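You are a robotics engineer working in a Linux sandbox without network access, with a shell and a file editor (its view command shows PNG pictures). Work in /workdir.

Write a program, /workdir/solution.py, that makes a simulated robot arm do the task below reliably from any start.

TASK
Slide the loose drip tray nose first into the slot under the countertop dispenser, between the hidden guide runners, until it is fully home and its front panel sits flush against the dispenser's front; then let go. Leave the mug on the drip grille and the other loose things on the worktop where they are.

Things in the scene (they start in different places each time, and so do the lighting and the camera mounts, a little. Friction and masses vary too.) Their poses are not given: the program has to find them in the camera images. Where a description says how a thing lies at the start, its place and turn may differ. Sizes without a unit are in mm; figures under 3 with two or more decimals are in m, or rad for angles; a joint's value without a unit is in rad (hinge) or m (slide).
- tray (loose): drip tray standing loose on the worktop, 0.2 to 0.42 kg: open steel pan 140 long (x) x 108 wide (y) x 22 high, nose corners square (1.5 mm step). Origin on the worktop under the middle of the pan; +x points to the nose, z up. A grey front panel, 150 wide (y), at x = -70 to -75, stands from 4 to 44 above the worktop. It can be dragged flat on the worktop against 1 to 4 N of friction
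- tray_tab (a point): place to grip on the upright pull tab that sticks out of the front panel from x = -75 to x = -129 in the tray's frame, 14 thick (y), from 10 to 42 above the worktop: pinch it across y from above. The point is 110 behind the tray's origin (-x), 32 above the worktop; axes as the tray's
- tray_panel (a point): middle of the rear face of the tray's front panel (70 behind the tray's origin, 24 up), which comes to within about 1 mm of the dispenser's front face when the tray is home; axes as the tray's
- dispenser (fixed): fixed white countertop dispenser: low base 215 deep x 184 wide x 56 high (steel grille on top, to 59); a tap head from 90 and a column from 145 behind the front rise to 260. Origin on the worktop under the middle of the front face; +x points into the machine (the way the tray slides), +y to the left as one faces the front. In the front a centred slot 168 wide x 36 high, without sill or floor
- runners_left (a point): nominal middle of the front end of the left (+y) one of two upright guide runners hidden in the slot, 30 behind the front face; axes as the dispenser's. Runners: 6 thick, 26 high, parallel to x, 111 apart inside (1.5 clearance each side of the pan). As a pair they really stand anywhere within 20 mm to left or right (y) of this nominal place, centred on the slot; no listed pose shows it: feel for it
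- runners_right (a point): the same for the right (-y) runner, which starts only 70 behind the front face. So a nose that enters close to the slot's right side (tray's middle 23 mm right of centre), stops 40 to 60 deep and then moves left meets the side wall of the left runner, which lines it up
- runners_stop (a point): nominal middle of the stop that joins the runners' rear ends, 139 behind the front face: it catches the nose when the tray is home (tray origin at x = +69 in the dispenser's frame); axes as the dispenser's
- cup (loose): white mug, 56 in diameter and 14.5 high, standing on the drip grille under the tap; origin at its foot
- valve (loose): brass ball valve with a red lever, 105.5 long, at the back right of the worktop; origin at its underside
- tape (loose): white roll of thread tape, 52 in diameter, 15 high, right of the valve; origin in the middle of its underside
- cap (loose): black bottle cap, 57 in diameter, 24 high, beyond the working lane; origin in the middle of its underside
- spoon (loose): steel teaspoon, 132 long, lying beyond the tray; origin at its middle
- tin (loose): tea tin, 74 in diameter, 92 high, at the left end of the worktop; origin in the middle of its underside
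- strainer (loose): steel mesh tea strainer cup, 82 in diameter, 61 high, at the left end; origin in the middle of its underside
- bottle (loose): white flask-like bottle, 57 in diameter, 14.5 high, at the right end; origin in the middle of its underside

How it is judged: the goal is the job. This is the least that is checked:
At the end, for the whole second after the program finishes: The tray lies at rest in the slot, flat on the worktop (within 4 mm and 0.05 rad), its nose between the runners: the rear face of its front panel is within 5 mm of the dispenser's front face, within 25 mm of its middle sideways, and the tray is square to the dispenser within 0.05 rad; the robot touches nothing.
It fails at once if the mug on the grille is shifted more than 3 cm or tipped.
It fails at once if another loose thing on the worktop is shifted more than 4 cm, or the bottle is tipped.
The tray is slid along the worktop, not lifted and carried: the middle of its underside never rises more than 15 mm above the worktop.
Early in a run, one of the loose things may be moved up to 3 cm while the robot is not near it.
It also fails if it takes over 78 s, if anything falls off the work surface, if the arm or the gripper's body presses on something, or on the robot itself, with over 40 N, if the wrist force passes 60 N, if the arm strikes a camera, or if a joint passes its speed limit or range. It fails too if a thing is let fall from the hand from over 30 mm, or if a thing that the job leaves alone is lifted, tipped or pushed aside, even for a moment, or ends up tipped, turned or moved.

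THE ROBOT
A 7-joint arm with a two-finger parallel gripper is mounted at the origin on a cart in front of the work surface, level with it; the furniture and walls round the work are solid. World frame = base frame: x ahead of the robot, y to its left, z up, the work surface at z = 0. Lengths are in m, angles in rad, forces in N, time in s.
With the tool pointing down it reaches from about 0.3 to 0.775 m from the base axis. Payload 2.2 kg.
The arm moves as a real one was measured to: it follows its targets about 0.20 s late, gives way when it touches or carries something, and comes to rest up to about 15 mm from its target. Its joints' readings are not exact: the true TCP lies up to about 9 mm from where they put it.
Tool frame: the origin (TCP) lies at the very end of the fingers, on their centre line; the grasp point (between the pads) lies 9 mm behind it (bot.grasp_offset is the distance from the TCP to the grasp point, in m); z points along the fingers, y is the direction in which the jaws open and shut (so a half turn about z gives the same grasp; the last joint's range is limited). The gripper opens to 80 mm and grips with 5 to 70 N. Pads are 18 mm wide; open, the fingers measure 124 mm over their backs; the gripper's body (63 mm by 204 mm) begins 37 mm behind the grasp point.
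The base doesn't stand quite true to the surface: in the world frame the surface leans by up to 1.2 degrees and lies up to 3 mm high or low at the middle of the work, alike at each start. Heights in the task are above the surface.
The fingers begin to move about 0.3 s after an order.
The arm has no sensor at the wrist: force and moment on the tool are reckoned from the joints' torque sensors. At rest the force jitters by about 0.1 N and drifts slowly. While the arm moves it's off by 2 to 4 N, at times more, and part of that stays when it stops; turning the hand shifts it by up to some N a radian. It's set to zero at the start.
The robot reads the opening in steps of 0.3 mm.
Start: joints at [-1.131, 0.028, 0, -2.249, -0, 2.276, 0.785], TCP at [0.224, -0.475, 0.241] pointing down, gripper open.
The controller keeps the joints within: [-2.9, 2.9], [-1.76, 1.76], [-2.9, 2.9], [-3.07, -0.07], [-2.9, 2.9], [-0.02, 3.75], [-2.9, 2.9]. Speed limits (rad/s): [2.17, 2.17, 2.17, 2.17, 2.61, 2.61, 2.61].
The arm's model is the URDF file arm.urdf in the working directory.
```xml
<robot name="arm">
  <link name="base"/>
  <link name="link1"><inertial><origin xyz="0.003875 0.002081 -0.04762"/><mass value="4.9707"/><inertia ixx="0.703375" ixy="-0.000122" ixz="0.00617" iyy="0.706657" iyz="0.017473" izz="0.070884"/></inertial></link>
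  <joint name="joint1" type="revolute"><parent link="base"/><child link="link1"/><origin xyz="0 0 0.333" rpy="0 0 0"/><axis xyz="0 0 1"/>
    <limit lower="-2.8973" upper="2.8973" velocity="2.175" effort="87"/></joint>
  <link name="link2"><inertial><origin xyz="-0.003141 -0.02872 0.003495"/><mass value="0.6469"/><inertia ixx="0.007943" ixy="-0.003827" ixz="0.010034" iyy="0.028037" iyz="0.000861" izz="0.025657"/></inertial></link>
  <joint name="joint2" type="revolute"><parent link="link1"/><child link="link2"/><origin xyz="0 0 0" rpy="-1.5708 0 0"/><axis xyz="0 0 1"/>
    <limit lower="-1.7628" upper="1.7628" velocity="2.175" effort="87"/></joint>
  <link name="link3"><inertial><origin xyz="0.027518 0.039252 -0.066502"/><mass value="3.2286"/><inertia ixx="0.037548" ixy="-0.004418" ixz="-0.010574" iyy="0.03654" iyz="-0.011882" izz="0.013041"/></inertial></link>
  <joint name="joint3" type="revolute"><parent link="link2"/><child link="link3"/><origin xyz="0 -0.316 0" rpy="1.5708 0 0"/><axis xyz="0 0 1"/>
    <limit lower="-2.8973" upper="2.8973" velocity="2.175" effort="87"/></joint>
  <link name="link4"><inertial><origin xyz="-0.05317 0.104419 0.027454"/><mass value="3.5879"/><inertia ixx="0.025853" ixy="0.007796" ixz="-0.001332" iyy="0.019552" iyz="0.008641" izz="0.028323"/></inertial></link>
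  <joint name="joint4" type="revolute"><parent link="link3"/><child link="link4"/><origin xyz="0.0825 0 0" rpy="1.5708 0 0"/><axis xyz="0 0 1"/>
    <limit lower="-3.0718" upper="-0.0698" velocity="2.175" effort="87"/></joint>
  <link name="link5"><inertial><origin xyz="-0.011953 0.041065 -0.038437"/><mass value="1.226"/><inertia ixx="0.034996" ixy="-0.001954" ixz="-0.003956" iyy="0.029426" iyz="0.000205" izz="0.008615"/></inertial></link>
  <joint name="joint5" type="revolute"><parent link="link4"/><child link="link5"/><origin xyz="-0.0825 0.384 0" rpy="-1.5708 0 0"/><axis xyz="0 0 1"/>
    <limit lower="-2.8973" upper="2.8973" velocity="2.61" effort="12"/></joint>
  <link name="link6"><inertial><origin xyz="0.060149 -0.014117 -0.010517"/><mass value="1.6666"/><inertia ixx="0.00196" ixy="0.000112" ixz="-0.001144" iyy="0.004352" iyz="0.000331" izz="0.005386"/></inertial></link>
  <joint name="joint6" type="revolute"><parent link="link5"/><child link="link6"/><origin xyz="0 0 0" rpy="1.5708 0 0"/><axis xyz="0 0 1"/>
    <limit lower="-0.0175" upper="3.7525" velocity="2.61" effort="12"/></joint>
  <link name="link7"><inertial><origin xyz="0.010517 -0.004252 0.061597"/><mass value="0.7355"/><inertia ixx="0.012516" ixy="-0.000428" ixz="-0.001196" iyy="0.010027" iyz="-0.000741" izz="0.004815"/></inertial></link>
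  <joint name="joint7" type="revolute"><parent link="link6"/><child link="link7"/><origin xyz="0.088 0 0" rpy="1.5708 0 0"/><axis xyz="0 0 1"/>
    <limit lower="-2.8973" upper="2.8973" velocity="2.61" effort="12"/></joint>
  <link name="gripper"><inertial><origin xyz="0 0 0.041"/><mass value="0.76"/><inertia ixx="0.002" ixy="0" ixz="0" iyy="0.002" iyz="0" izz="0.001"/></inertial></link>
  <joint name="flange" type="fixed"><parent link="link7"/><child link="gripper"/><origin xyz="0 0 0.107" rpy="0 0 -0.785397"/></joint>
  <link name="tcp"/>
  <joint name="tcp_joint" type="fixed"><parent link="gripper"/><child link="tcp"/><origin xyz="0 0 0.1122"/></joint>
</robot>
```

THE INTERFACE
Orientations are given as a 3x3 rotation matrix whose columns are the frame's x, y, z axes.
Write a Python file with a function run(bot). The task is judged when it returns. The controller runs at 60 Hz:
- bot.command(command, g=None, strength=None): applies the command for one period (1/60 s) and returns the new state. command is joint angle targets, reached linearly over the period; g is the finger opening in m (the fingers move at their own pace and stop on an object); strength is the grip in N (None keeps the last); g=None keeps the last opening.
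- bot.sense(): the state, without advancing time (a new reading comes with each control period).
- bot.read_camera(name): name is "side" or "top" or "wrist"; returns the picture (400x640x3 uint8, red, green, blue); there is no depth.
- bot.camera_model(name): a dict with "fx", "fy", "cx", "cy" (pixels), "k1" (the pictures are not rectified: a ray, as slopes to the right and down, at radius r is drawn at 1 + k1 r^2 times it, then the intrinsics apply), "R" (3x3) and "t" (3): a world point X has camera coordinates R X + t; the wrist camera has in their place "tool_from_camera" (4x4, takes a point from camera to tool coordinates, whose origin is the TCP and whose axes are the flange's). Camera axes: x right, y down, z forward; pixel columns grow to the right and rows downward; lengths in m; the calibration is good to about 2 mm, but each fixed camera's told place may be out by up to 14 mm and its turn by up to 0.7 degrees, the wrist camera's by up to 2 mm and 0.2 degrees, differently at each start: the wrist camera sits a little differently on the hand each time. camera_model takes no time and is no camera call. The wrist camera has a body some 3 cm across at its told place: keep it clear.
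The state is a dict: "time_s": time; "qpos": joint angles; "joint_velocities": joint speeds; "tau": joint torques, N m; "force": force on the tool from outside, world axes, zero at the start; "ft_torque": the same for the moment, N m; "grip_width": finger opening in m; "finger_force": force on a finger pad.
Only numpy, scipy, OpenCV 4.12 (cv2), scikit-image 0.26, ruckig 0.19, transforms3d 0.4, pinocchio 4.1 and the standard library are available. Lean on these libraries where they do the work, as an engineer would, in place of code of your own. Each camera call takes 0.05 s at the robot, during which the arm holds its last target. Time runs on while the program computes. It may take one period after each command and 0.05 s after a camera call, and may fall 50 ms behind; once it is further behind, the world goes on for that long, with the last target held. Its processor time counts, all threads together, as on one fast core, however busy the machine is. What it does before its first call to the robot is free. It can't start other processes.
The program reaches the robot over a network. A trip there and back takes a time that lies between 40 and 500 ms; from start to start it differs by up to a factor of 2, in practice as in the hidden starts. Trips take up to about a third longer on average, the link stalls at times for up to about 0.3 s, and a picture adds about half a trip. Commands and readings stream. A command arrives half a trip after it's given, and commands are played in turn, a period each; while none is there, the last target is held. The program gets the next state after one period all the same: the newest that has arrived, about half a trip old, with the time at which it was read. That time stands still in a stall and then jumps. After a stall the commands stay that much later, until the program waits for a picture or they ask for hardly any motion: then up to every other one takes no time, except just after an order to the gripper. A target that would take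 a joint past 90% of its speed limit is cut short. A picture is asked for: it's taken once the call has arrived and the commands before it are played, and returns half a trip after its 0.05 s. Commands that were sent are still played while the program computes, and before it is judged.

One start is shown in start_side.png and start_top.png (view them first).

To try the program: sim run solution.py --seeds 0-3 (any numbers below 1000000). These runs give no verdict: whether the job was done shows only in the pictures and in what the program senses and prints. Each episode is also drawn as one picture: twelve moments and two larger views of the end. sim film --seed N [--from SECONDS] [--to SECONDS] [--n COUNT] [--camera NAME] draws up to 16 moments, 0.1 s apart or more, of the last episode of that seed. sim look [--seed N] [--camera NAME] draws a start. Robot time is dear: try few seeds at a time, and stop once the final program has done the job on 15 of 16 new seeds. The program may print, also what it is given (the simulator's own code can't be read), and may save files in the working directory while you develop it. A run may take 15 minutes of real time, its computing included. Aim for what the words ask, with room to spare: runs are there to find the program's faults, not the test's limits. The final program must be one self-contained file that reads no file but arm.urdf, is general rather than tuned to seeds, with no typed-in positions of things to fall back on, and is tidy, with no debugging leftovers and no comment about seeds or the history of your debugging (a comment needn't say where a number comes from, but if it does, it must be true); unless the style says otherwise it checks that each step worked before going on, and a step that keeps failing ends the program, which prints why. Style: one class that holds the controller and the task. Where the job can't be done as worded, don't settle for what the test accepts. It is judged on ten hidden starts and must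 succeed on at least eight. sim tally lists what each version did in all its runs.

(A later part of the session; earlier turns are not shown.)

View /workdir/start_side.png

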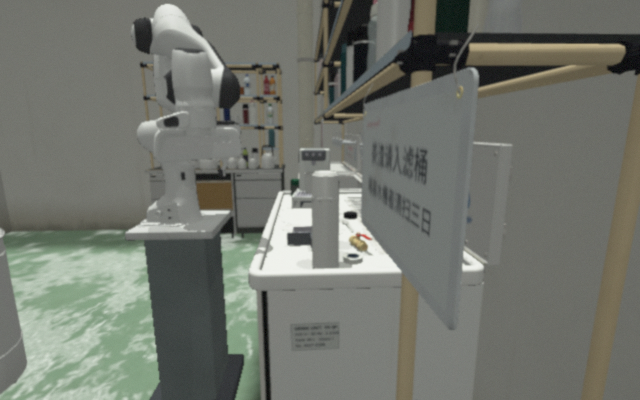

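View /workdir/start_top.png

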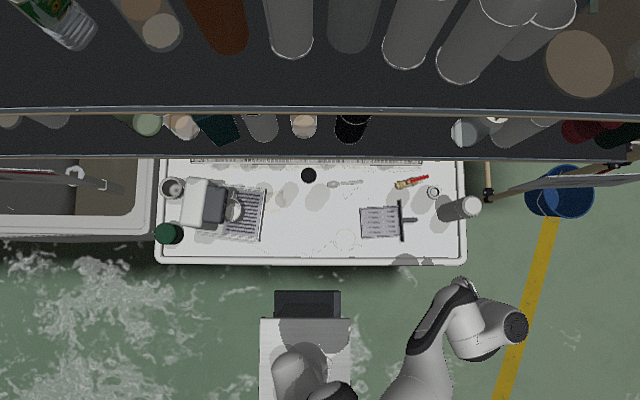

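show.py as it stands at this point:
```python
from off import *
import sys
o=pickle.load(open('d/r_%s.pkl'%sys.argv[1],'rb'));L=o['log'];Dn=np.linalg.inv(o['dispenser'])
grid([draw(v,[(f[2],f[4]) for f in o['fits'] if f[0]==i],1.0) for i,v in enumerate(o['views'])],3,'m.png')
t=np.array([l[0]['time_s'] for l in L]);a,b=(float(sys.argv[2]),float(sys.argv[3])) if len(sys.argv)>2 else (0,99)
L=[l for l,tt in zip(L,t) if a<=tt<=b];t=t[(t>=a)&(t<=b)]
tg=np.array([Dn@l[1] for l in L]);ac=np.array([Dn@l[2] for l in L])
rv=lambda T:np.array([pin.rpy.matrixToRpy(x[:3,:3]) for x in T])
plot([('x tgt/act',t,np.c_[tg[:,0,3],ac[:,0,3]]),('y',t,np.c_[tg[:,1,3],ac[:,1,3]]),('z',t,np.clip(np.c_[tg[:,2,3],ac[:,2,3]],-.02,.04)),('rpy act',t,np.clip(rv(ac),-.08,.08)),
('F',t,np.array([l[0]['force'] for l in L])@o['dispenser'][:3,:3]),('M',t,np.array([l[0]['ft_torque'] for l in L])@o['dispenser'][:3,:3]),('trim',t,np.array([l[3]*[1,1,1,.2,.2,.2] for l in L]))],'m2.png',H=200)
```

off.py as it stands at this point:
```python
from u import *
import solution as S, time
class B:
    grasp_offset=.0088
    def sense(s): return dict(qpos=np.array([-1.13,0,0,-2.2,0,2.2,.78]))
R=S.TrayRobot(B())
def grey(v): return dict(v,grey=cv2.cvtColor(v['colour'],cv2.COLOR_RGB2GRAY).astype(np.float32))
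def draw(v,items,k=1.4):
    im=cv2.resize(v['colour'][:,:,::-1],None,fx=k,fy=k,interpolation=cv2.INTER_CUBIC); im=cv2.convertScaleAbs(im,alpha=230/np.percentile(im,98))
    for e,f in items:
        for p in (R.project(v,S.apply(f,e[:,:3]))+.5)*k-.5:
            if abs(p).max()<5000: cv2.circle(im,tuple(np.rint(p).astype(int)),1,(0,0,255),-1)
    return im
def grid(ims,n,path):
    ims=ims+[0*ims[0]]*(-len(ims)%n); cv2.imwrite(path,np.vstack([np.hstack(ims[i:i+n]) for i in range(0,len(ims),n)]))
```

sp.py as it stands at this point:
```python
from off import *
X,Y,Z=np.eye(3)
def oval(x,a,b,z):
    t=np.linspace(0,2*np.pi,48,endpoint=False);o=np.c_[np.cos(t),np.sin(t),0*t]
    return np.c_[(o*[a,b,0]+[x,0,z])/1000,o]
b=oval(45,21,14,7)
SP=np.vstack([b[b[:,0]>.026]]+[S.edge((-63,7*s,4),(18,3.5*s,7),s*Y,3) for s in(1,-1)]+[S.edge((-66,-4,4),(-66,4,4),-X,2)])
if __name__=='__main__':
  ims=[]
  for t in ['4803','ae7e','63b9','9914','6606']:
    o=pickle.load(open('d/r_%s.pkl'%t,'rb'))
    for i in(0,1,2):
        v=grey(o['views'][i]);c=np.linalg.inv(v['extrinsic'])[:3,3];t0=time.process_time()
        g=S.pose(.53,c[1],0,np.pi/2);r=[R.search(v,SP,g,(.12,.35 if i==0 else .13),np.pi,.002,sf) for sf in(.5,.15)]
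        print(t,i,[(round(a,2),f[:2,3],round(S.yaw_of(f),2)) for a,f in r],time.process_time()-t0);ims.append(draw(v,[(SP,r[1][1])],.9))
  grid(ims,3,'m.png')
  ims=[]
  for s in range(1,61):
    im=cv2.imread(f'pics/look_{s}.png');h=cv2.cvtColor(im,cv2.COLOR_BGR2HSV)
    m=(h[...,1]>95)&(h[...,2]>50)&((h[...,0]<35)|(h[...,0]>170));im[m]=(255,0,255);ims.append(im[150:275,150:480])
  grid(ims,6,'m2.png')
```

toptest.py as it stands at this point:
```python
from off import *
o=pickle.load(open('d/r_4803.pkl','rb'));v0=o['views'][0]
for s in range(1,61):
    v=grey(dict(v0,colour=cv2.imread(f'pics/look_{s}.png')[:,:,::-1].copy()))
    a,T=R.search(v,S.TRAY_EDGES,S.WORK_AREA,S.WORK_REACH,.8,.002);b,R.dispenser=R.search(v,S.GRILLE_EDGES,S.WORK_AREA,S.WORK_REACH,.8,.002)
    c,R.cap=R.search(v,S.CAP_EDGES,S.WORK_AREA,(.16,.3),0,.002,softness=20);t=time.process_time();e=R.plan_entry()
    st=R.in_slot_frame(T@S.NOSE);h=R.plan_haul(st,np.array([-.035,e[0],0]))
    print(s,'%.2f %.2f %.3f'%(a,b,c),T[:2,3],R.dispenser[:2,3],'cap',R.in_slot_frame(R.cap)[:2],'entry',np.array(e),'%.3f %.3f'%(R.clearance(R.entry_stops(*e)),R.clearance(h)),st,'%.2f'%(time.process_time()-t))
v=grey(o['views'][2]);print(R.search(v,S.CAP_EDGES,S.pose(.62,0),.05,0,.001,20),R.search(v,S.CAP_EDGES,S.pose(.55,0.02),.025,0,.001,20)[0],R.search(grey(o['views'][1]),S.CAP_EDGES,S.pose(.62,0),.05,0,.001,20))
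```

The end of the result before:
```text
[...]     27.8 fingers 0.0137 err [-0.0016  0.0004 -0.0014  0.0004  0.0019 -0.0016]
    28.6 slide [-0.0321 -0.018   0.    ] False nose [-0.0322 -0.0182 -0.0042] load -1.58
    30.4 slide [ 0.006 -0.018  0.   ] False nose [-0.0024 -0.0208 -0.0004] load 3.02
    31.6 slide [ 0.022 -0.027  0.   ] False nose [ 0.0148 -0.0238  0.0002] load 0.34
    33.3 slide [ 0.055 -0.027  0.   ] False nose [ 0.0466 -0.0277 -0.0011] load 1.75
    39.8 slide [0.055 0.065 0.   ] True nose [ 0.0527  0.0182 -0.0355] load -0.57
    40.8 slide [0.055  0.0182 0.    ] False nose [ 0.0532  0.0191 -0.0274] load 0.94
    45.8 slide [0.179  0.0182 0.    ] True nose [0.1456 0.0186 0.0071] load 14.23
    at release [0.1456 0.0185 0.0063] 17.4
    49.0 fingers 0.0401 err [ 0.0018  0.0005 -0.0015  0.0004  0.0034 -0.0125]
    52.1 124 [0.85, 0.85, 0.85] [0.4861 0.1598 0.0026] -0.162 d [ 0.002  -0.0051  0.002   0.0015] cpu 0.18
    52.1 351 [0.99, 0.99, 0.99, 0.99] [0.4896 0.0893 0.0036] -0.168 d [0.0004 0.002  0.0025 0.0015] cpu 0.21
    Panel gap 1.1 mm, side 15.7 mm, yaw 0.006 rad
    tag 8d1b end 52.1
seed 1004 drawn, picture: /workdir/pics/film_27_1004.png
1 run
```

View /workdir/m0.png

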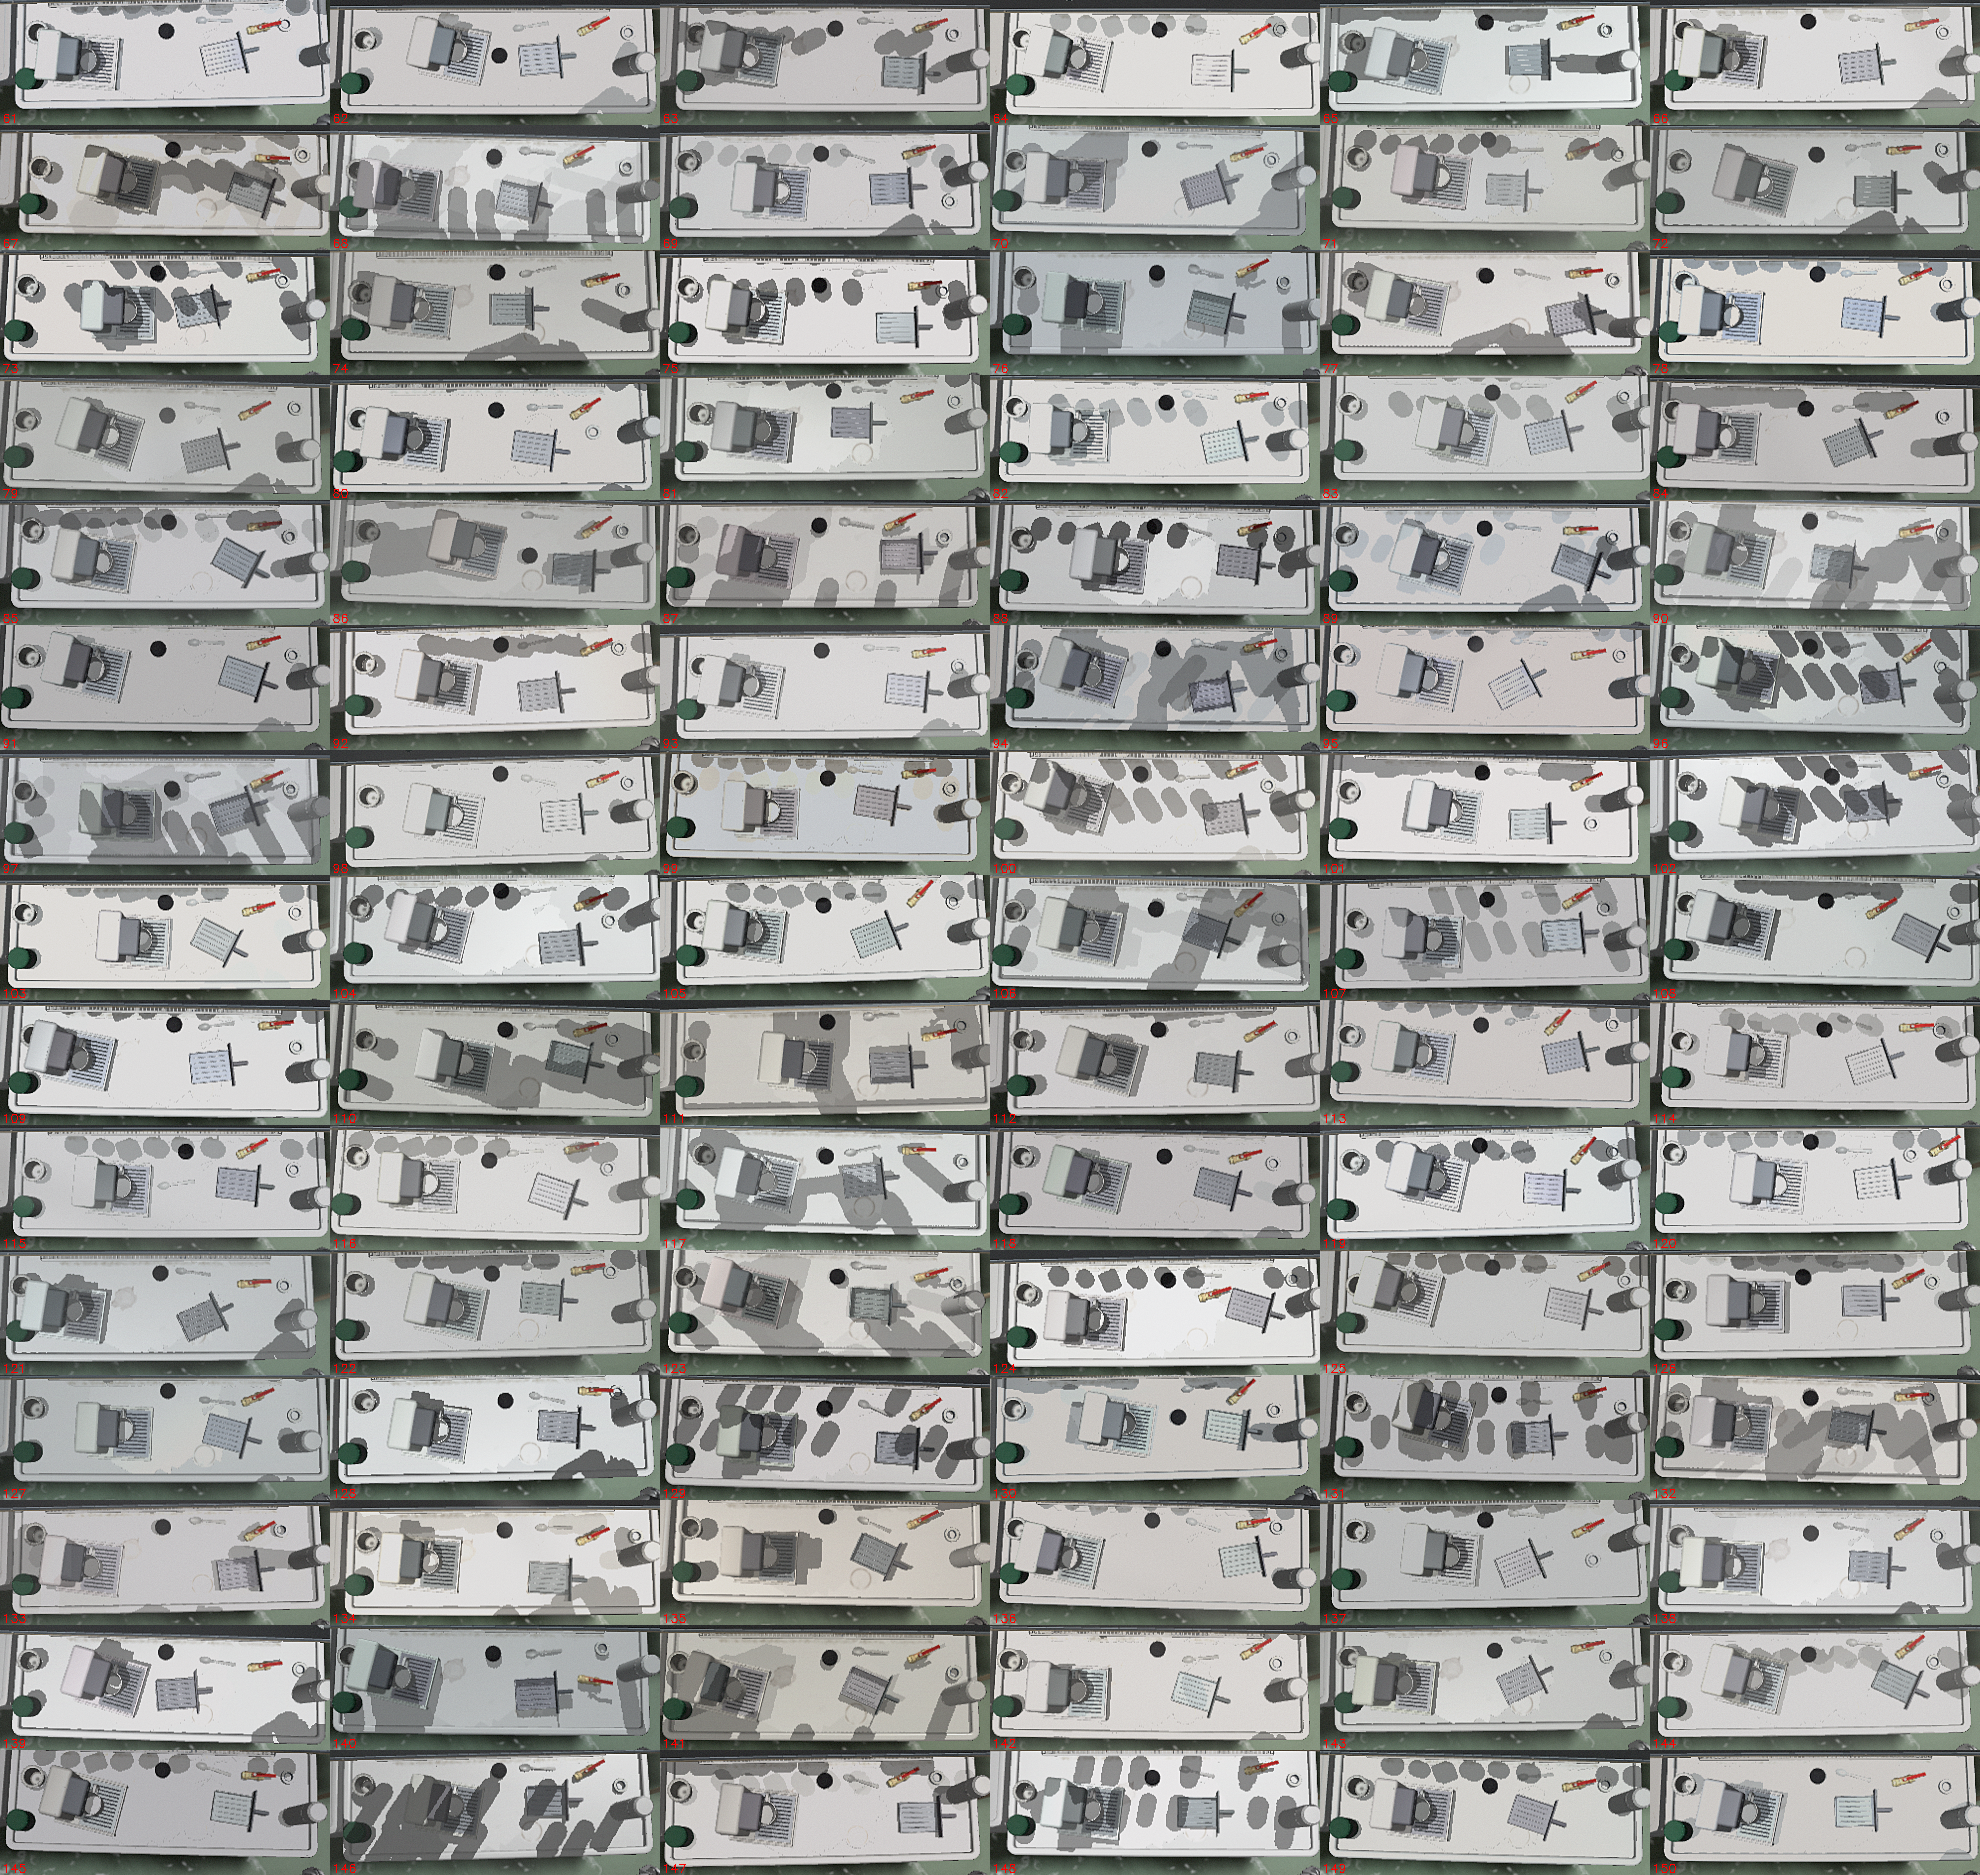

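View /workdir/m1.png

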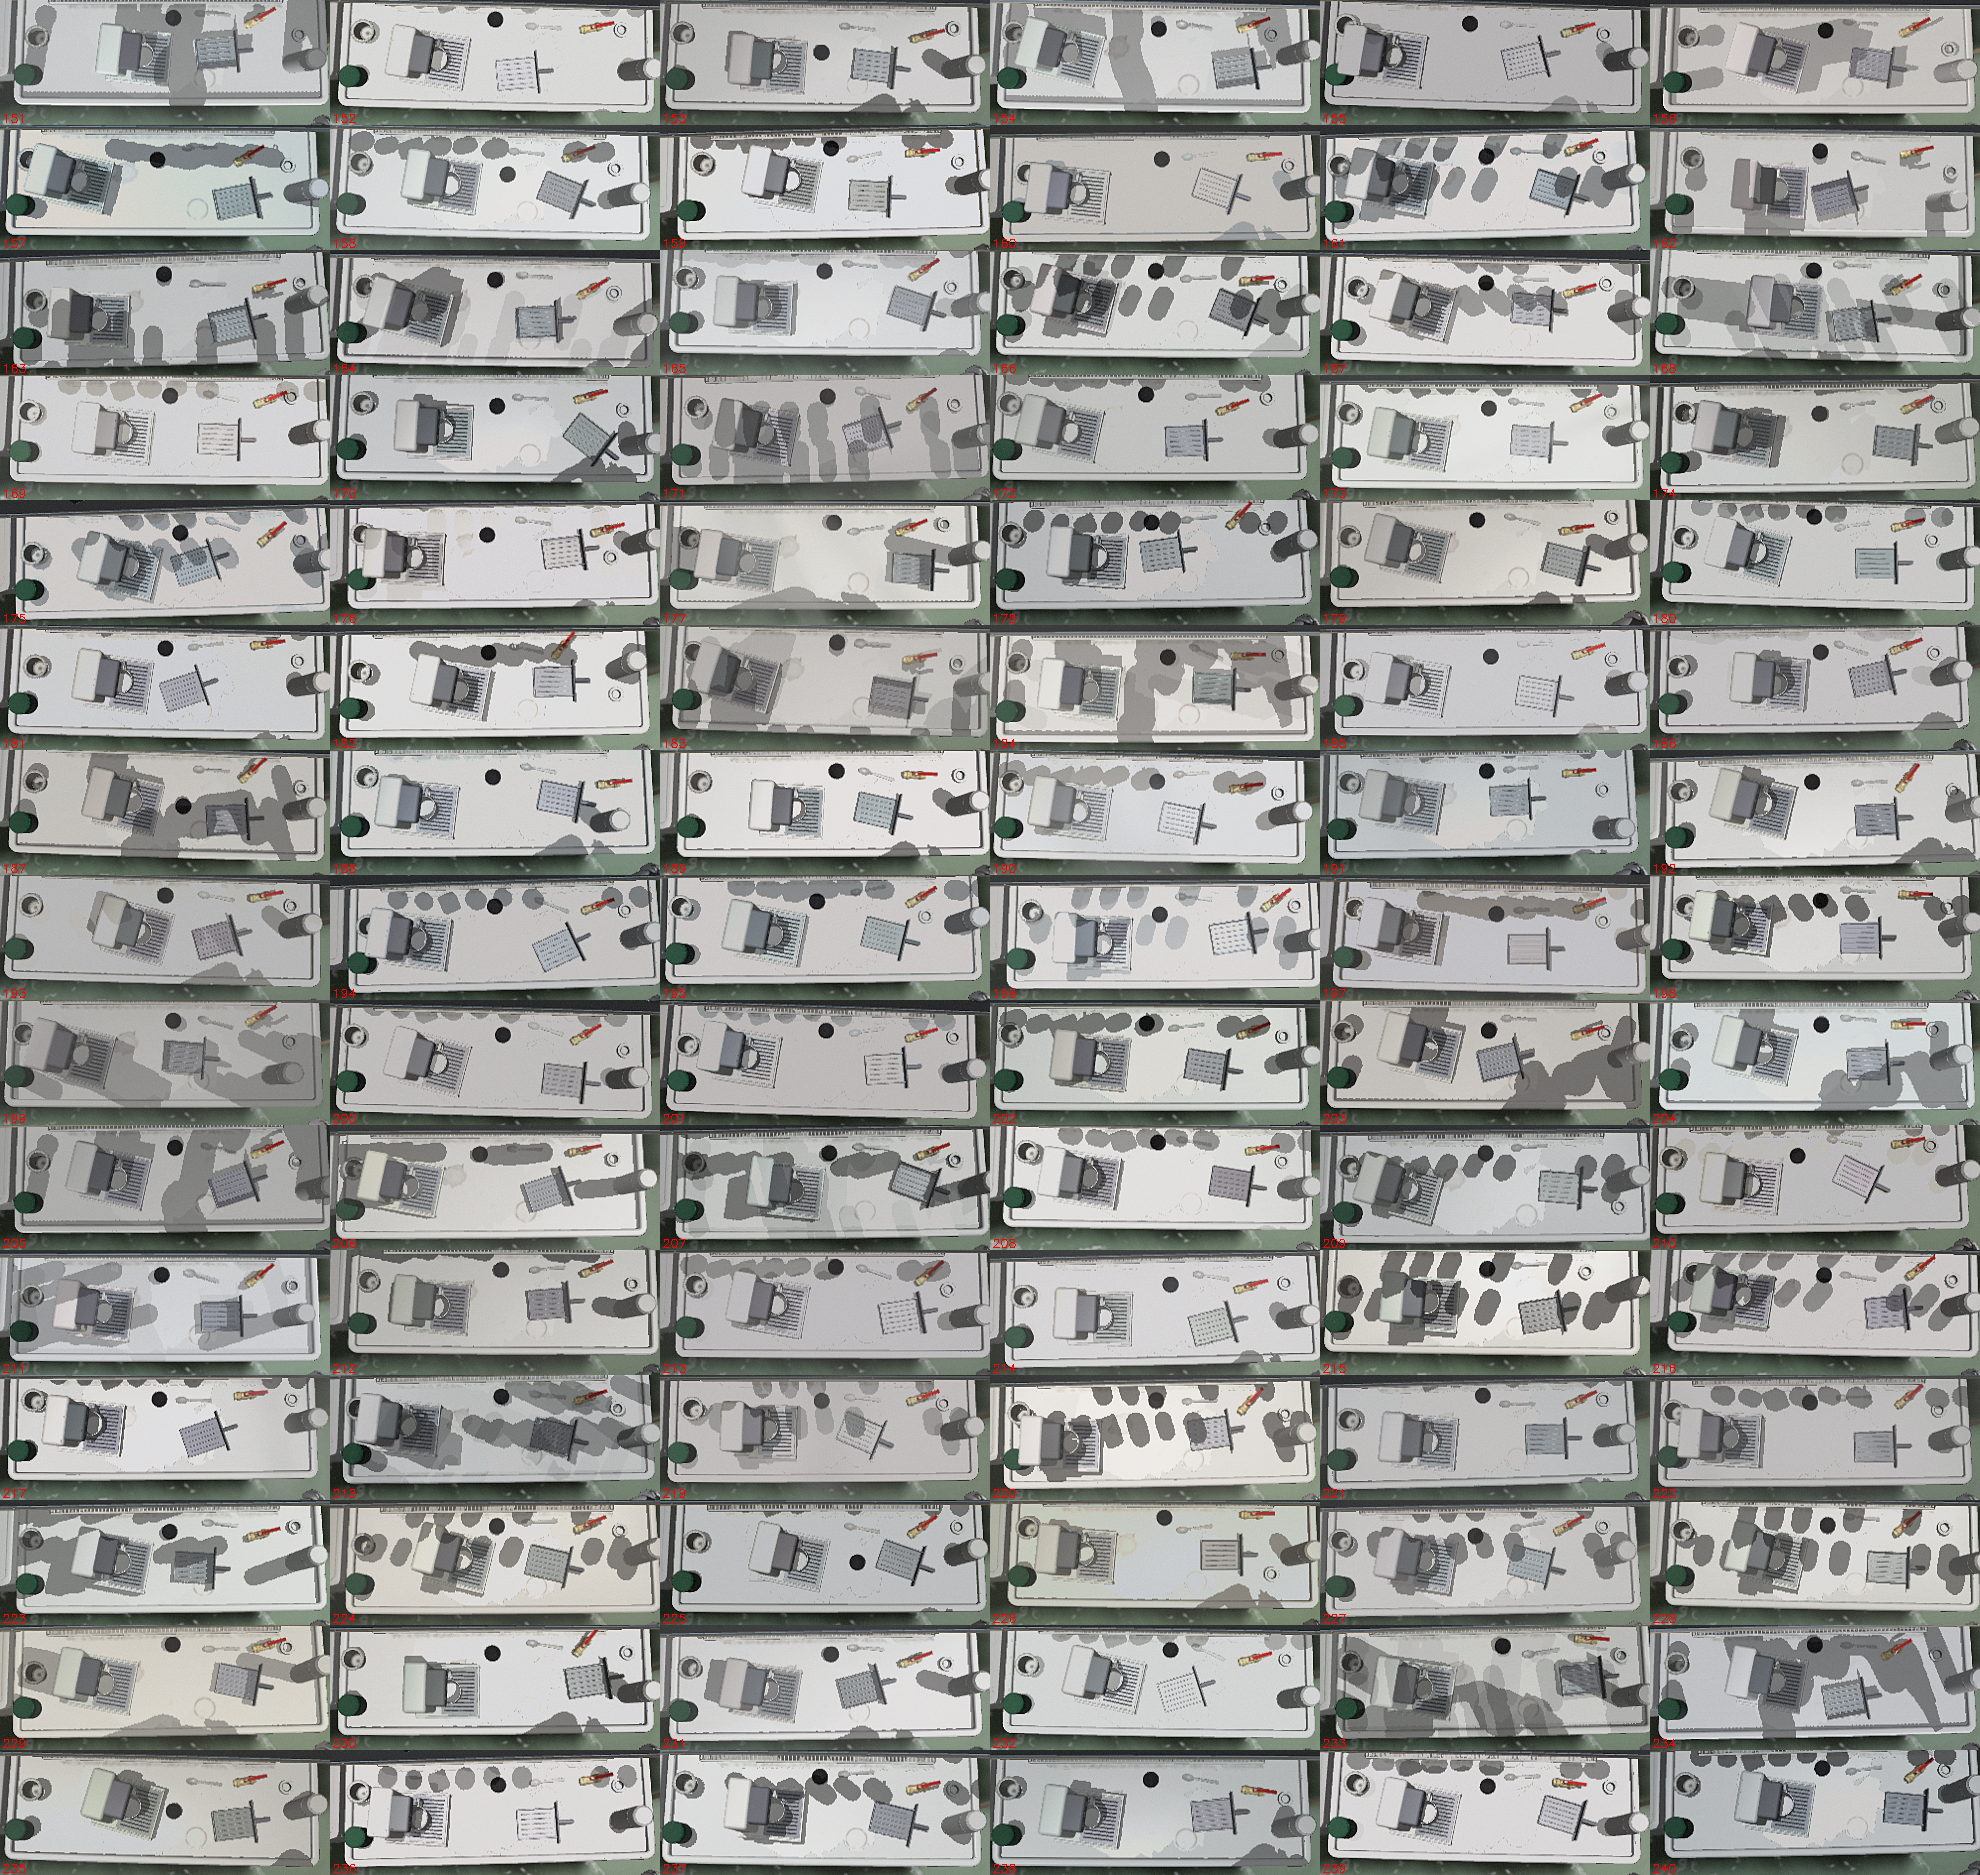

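```bash
cd /workdir && python3 show.py 8d1b 9 22 && python3 - <<'E'
from off import *
ims=[]
for t,i in [('8d1b',2),('8d1b',1),('8d1b',3),('ae7e',1),('87f3',2),('63b9',2)]:
    o=pickle.load(open('d/r_%s.pkl'%t,'rb'));v=o['views'][i];c=np.linalg.inv(v['extrinsic'])[:3,3]
    im=R.plan_view(v,v['colour'][:,:,::-1].copy(),(.32,c[1]-.15,.002),(320,600),.0005);im=cv2.convertScaleAbs(im,alpha=1.6)
    for k in range(0,320,20):cv2.line(im,(k,0),(k,12 if k%100!=60 else 600),(0,0,255))
    ims.append(im)
grid(ims,6,'m0.png')
E
```

View /workdir/m2.png

View /workdir/m0.png

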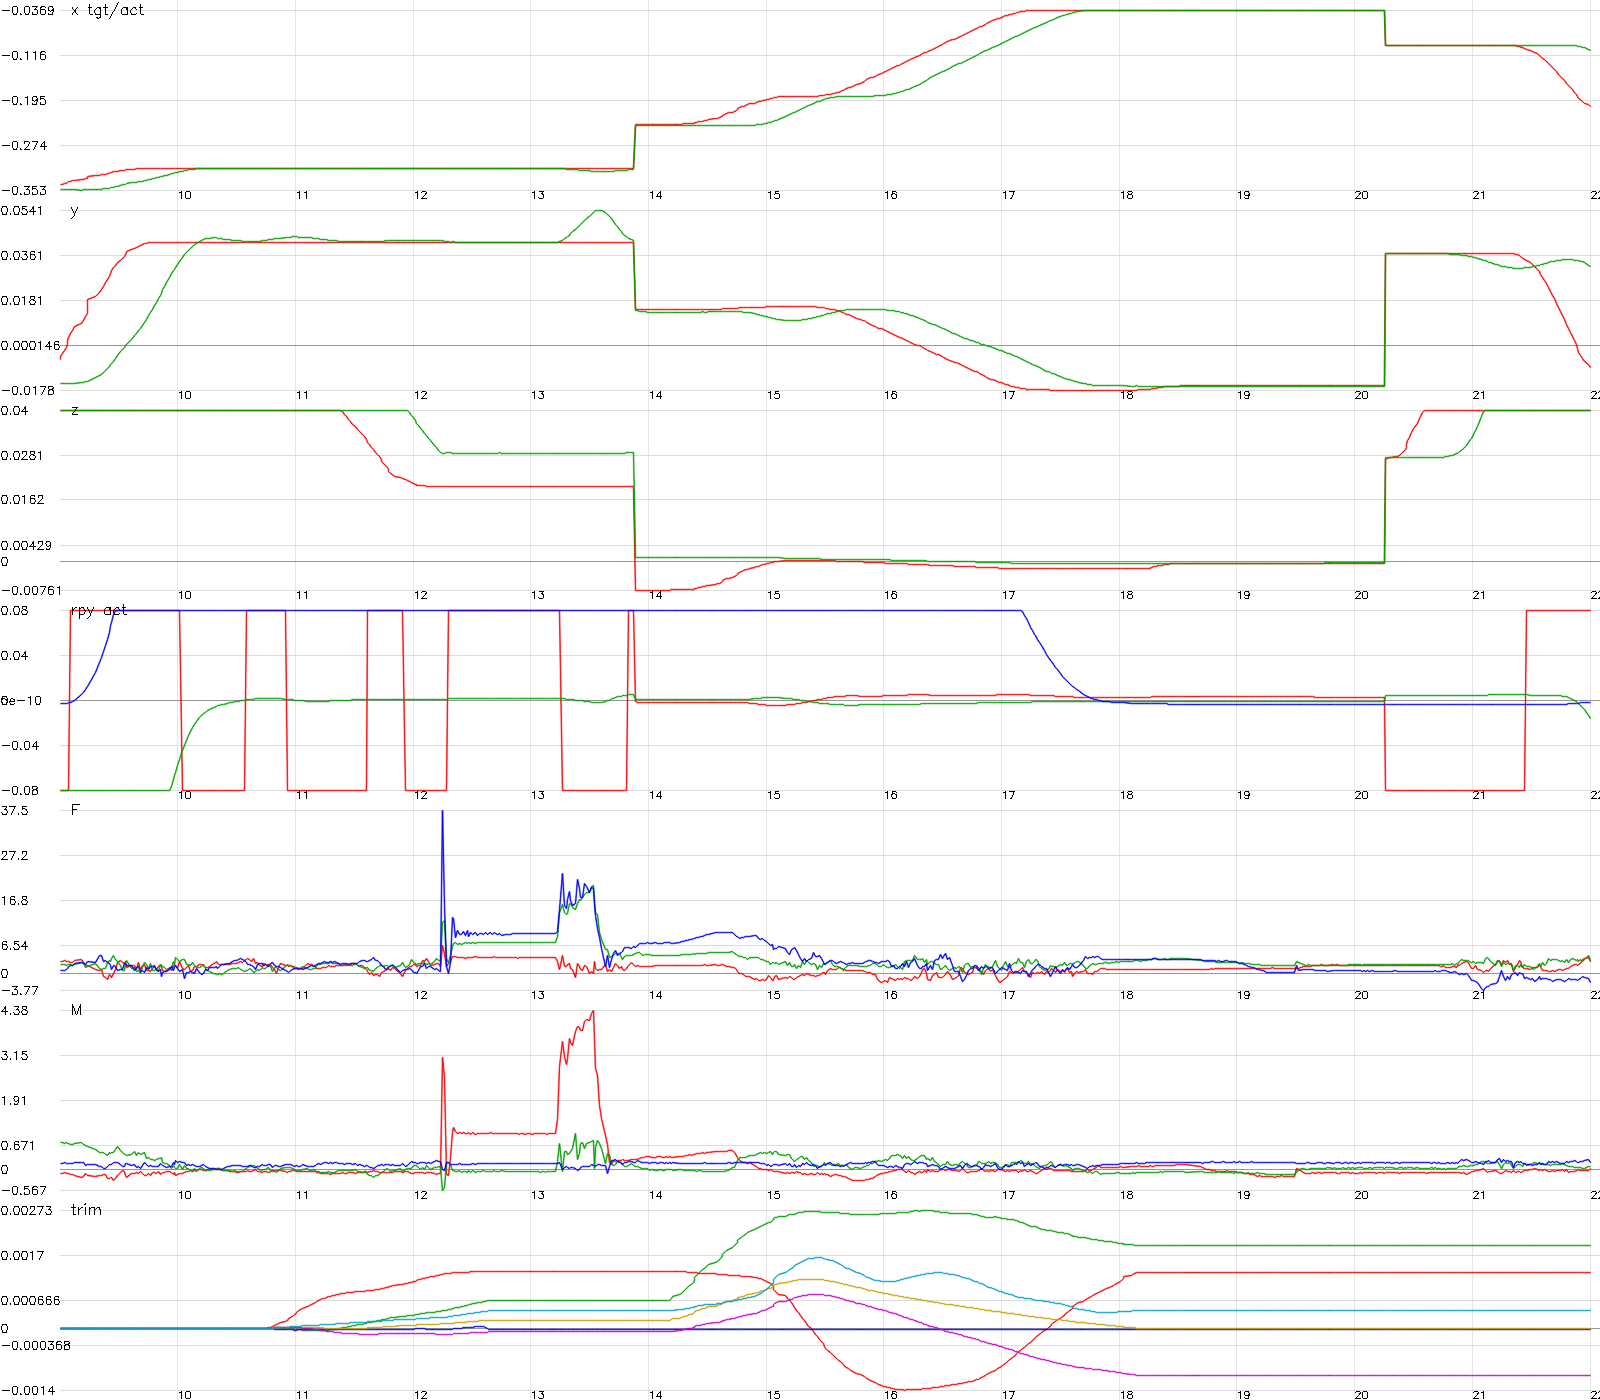

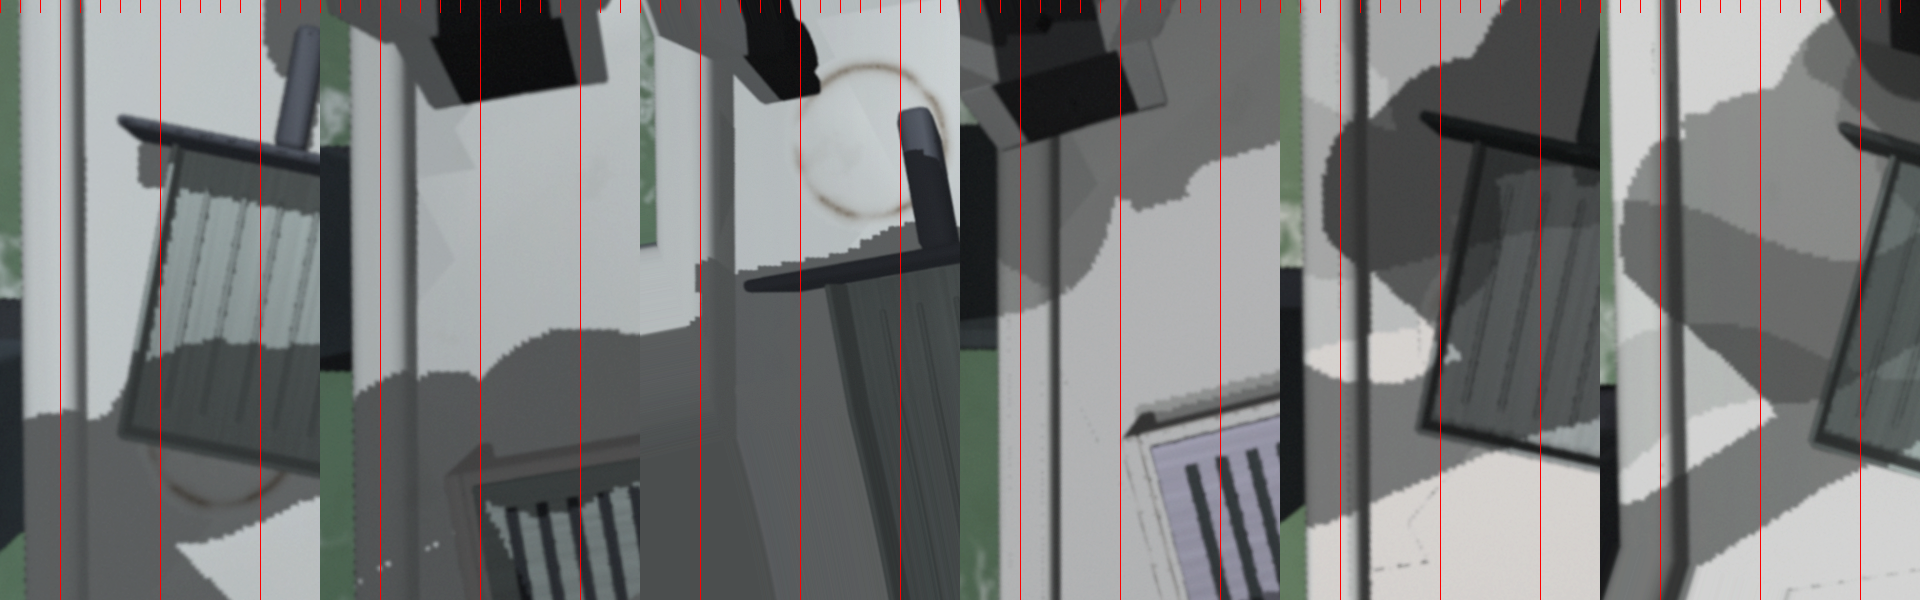

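```bash
cd /workdir && cat > sp2.py <<'E'
from sp import *
import glob,os
from multiprocessing import Pool
o=pickle.load(open('d/r_4803.pkl','rb'));v0=o['views'][0]
def f(s):
    v=grey(dict(v0,colour=cv2.imread(f'looks/{s}.png')[:,:,::-1].copy()))
    a,T=R.search(v,S.TRAY_EDGES,S.WORK_AREA,S.WORK_REACH,.8,.002);b,Dp=R.search(v,S.GRILLE_EDGES,S.WORK_AREA,S.WORK_REACH,.8,.002)
    c,C=R.search(v,S.CAP_EDGES,S.WORK_AREA,(.16,.3),0,.002,softness=20)
    rim=R.search(v,S.edge((0,-100,3),(0,100,3),X),S.pose(.355,Dp[1,3]-.1),(.035,.001),.04,.002,20)[1]
    return s,(a,b,c),T,Dp,C,rim
if __name__=='__main__':
    seeds=sorted(int(os.path.basename(p)[:-4]) for p in glob.glob('looks/*.png'))
    r=Pool(4).map(f,seeds);pickle.dump(r,open('d/top.pkl','wb'))
    print(np.min([x[1] for x in r],0))
    A=np.array([[x[0],(np.linalg.inv(x[5])@x[3])[0,3]+.367,S.yaw_of(np.linalg.inv(x[5])@x[3])-np.pi/2,S.yaw_of(x[2])-np.pi/2,x[3][1,3]] for x in r])
    print(np.percentile(A,[0,2,10,50,90,98,100],axis=0))
    st=A[:,1]+.018+.18*np.sin(A[:,2])-.075*np.cos(A[:,2])-.367;print('stage rim gap',np.sort(st)[:20],A[np.argsort(st)[:8],0])
    st=A[:,1]+.092*np.sin(A[:,2])-.095*np.cos(A[:,2])-.367;print('feel rim gap',np.sort(st)[:20],A[np.argsort(st)[:8],0])
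E
OMP_NUM_THREADS=1 OPENBLAS_NUM_THREADS=1 python3 sp2.py
cat > sp3.py <<'E'
from sp import *
from multiprocessing import Pool
o=pickle.load(open('d/r_4803.pkl','rb'));v0=o['views'][0]
def score(v,T,Dp,C,soft,cell=.002,mode=0):
    corner=np.array([.33,-.48,.006]);size=(int(.4/cell),int(.8/cell))
    plan=R.plan_view(v,np.log(v['grey']+10),corner,size,cell)
    sl=np.dstack([cv2.Sobel(plan,-1,1,0),cv2.Sobel(plan,-1,0,1)]);sl/=np.linalg.norm(sl,axis=2,keepdims=True)+soft
    m=np.ones(plan.shape,np.float32)
    for F,(x0,x1,w) in[(T,(-.14,.08,.085)),(Dp,(-.012,.4,.115))]:
        cv2.fillConvexPoly(m,((S.apply(F,np.array([[x0,-w,0],[x1,-w,0],[x1,w,0],[x0,w,0]]))-corner)[:,:2]/cell).astype(np.int32),0)
    h=cv2.cvtColor(v['colour'],cv2.COLOR_RGB2HSV);wm=((h[...,1]>95)&(h[...,2]>50)&((h[...,0]<35)|(h[...,0]>170))).astype(np.float32)
    m*=1-cv2.dilate(R.plan_view(v,wm,corner,size,cell),np.ones((9,9)))
    sl*=m[...,None];r=int(.07/cell);best=(-9,)
    for yaw in np.pi/2+np.arange(-.5,.51,.04):
        Q=S.pose(yaw=yaw);ss=[]
        for part in (SP[SP[:,0]>.024],SP[SP[:,0]<.024]):
            c,w=np.rint(S.apply(Q,part[:,:3])[:,:2]/cell).astype(int).T+r;t=np.zeros((2*r+1,2*r+1,2),np.float32);np.add.at(t,(w,c),S.apply(Q,part[:,3:])[:,:2]/len(part))
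            ss.append(cv2.matchTemplate(sl,t,cv2.TM_CCORR))
        s=np.minimum(*ss) if mode else .4*ss[0]+.6*ss[1]
        _,a,_,p=cv2.minMaxLoc(s)
        if a>best[0]:best=(a,S.pose(*corner[:2]+(np.array(p)+r)*cell,0,yaw))
    return best
def f(x):
    s,_,T,Dp,C,rim=x;v=grey(dict(v0,colour=cv2.imread(f'looks/{s}.png')[:,:,::-1].copy()))
    return s,[score(v,T,Dp,C,.15,mode=m) for m in(0,1)]
if __name__=='__main__':
    r=Pool(4).map(f,pickle.load(open('d/top.pkl','rb')));ims=[]
    for m in(0,1):
        A=np.array([[s,b[m][0],*b[m][1][:2,3],S.yaw_of(b[m][1])-np.pi/2] for s,b in r])
        typ=(A[:,2]>.575)&(abs(A[:,3]+.14)<.07);print(m,typ.sum(),np.percentile(A[typ],[0,5,25,50,100],axis=0));print(A[~typ][np.argsort(-A[~typ,1])][:24])
E
OMP_NUM_THREADS=1 OPENBLAS_NUM_THREADS=1 python3 sp3.py
```

```text
[0.5054 0.42   0.0912]
[[   1.        0.4659   -0.32     -0.68     -0.038 ]
 [   5.94      0.47     -0.28     -0.44     -0.0201]
 [  25.7       0.484    -0.24     -0.32      0.026 ]
 [ 124.5       0.506    -0.16      0.        0.105 ]
 [ 223.3       0.5379   -0.04      0.24      0.18  ]
 [1003.06      0.5599   -0.0376    0.4       0.1961]
 [1008.        0.5638    0.        0.48      0.212 ]]
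stage rim gap [0.0052 0.0074 0.0117 0.0137 0.0152 0.0157 0.0171 0.0182 0.0191 0.0196 0.0202 0.0203 0.0229 0.0232 0.0233 0.0234 0.0236 0.0249 0.025  0.0251] [112.  65. 223. 182.  79.  32.  33. 239.]
feel rim gap [-0.0091 -0.0084 -0.0077 -0.0064 -0.0055 -0.0044 -0.0044 -0.0035 -0.0034 -0.0024 -0.0023 -0.0005  0.0003  0.0016  0.0035  0.0042  0.0049  0.005   0.0057  0.0059] [  65.  223.  112.  182.  239.   85.   32. 1004.]
0 225 [[   1.        0.3924    0.578    -0.21     -0.46  ]
 [  13.2       0.4651    0.5844   -0.2      -0.34  ]
 [  65.        0.5804    0.6      -0.18     -0.18  ]
 [ 125.        0.6448    0.612    -0.16     -0.06  ]
 [1008.        0.7915    0.658    -0.102     0.26  ]]
[[1005.        0.7922    0.518    -0.102     0.06  ]
 [ 163.        0.7473    0.57     -0.154    -0.06  ]
 [  17.        0.7383    0.592    -0.222    -0.22  ]
 [ 139.        0.7178    0.562    -0.188    -0.18  ]
 [ 134.        0.7067    0.596    -0.212    -0.02  ]
 [ 197.        0.7062    0.568    -0.168     0.02  ]
 [ 129.        0.6748    0.572    -0.18     -0.42  ]
 [  22.        0.6586    0.648    -0.32     -0.1   ]
 [ 162.        0.6307    0.572    -0.192    -0.26  ]
 [  33.        0.6275    0.656    -0.336    -0.06  ]
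 [  56.        0.6171    0.486    -0.038     0.06  ]
 [ 200.        0.5693    0.65     -0.342    -0.1   ]
 [ 159.        0.5625    0.644     0.198     0.06  ]
 [ 142.        0.5511    0.574    -0.164     0.06  ]
 [ 116.        0.5451    0.654    -0.378    -0.1   ]
 [  37.        0.5426    0.65      0.106     0.02  ]
 [   4.        0.5339    0.658     0.186    -0.06  ]
 [  59.        0.5224    0.644     0.206     0.06  ]
 [ 160.        0.4978    0.658    -0.35     -0.06  ]
 [  38.        0.4648    0.65      0.23      0.06  ]
 [  67.        0.4368    0.654     0.01     -0.5   ]
 [ 115.        0.4203    0.482    -0.042     0.06  ]
 [  95.        0.3459    0.658    -0.006     0.34  ]]
1 220 [[   1.        0.3033    0.578    -0.21     -0.5   ]
 [  12.95      0.3735    0.5878   -0.2      -0.34  ]
 [  64.5       0.5088    0.6      -0.178    -0.18  ]
 [ 123.5       0.6045    0.612    -0.158    -0.06  ]
 [1008.        0.7731    0.654    -0.082     0.22  ]]
[[1005.        0.7739    0.518    -0.1       0.06  ]
 [ 163.        0.7192    0.57     -0.154    -0.06  ]
 [  17.        0.7008    0.592    -0.222    -0.22  ]
 [ 197.        0.6874    0.568    -0.166     0.02  ]
 [ 134.        0.6865    0.596    -0.212    -0.02  ]
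 [ 139.        0.6834    0.562    -0.188    -0.18  ]
 [ 129.        0.5901    0.57     -0.182    -0.38  ]
 [ 162.        0.5663    0.57     -0.192    -0.26  ]
 [  56.        0.5539    0.484    -0.038     0.06  ]
 [ 159.        0.5116    0.642     0.182     0.06  ]
 [ 201.        0.5056    0.658    -0.214    -0.18  ]
 [  59.        0.5055    0.644     0.208     0.06  ]
 [ 200.        0.4957    0.646     0.174    -0.02  ]
 [ 239.        0.4823    0.63      0.12      0.02  ]
 [  37.        0.4555    0.652     0.152     0.02  ]
 [  22.        0.4498    0.648    -0.322    -0.14  ]
 [ 142.        0.4421    0.574    -0.162     0.06  ]
 [   8.        0.4388    0.654     0.096     0.06  ]
 [  33.        0.4157    0.656    -0.38     -0.1   ]
 [  64.        0.4151    0.654    -0.272    -0.18  ]
 [  38.        0.4136    0.648     0.174     0.06  ]
 [  67.        0.411     0.658    -0.044    -0.1   ]
 [ 232.        0.374     0.656     0.176    -0.02  ]
 [ 160.        0.3681    0.656    -0.366     0.14  ]]
```

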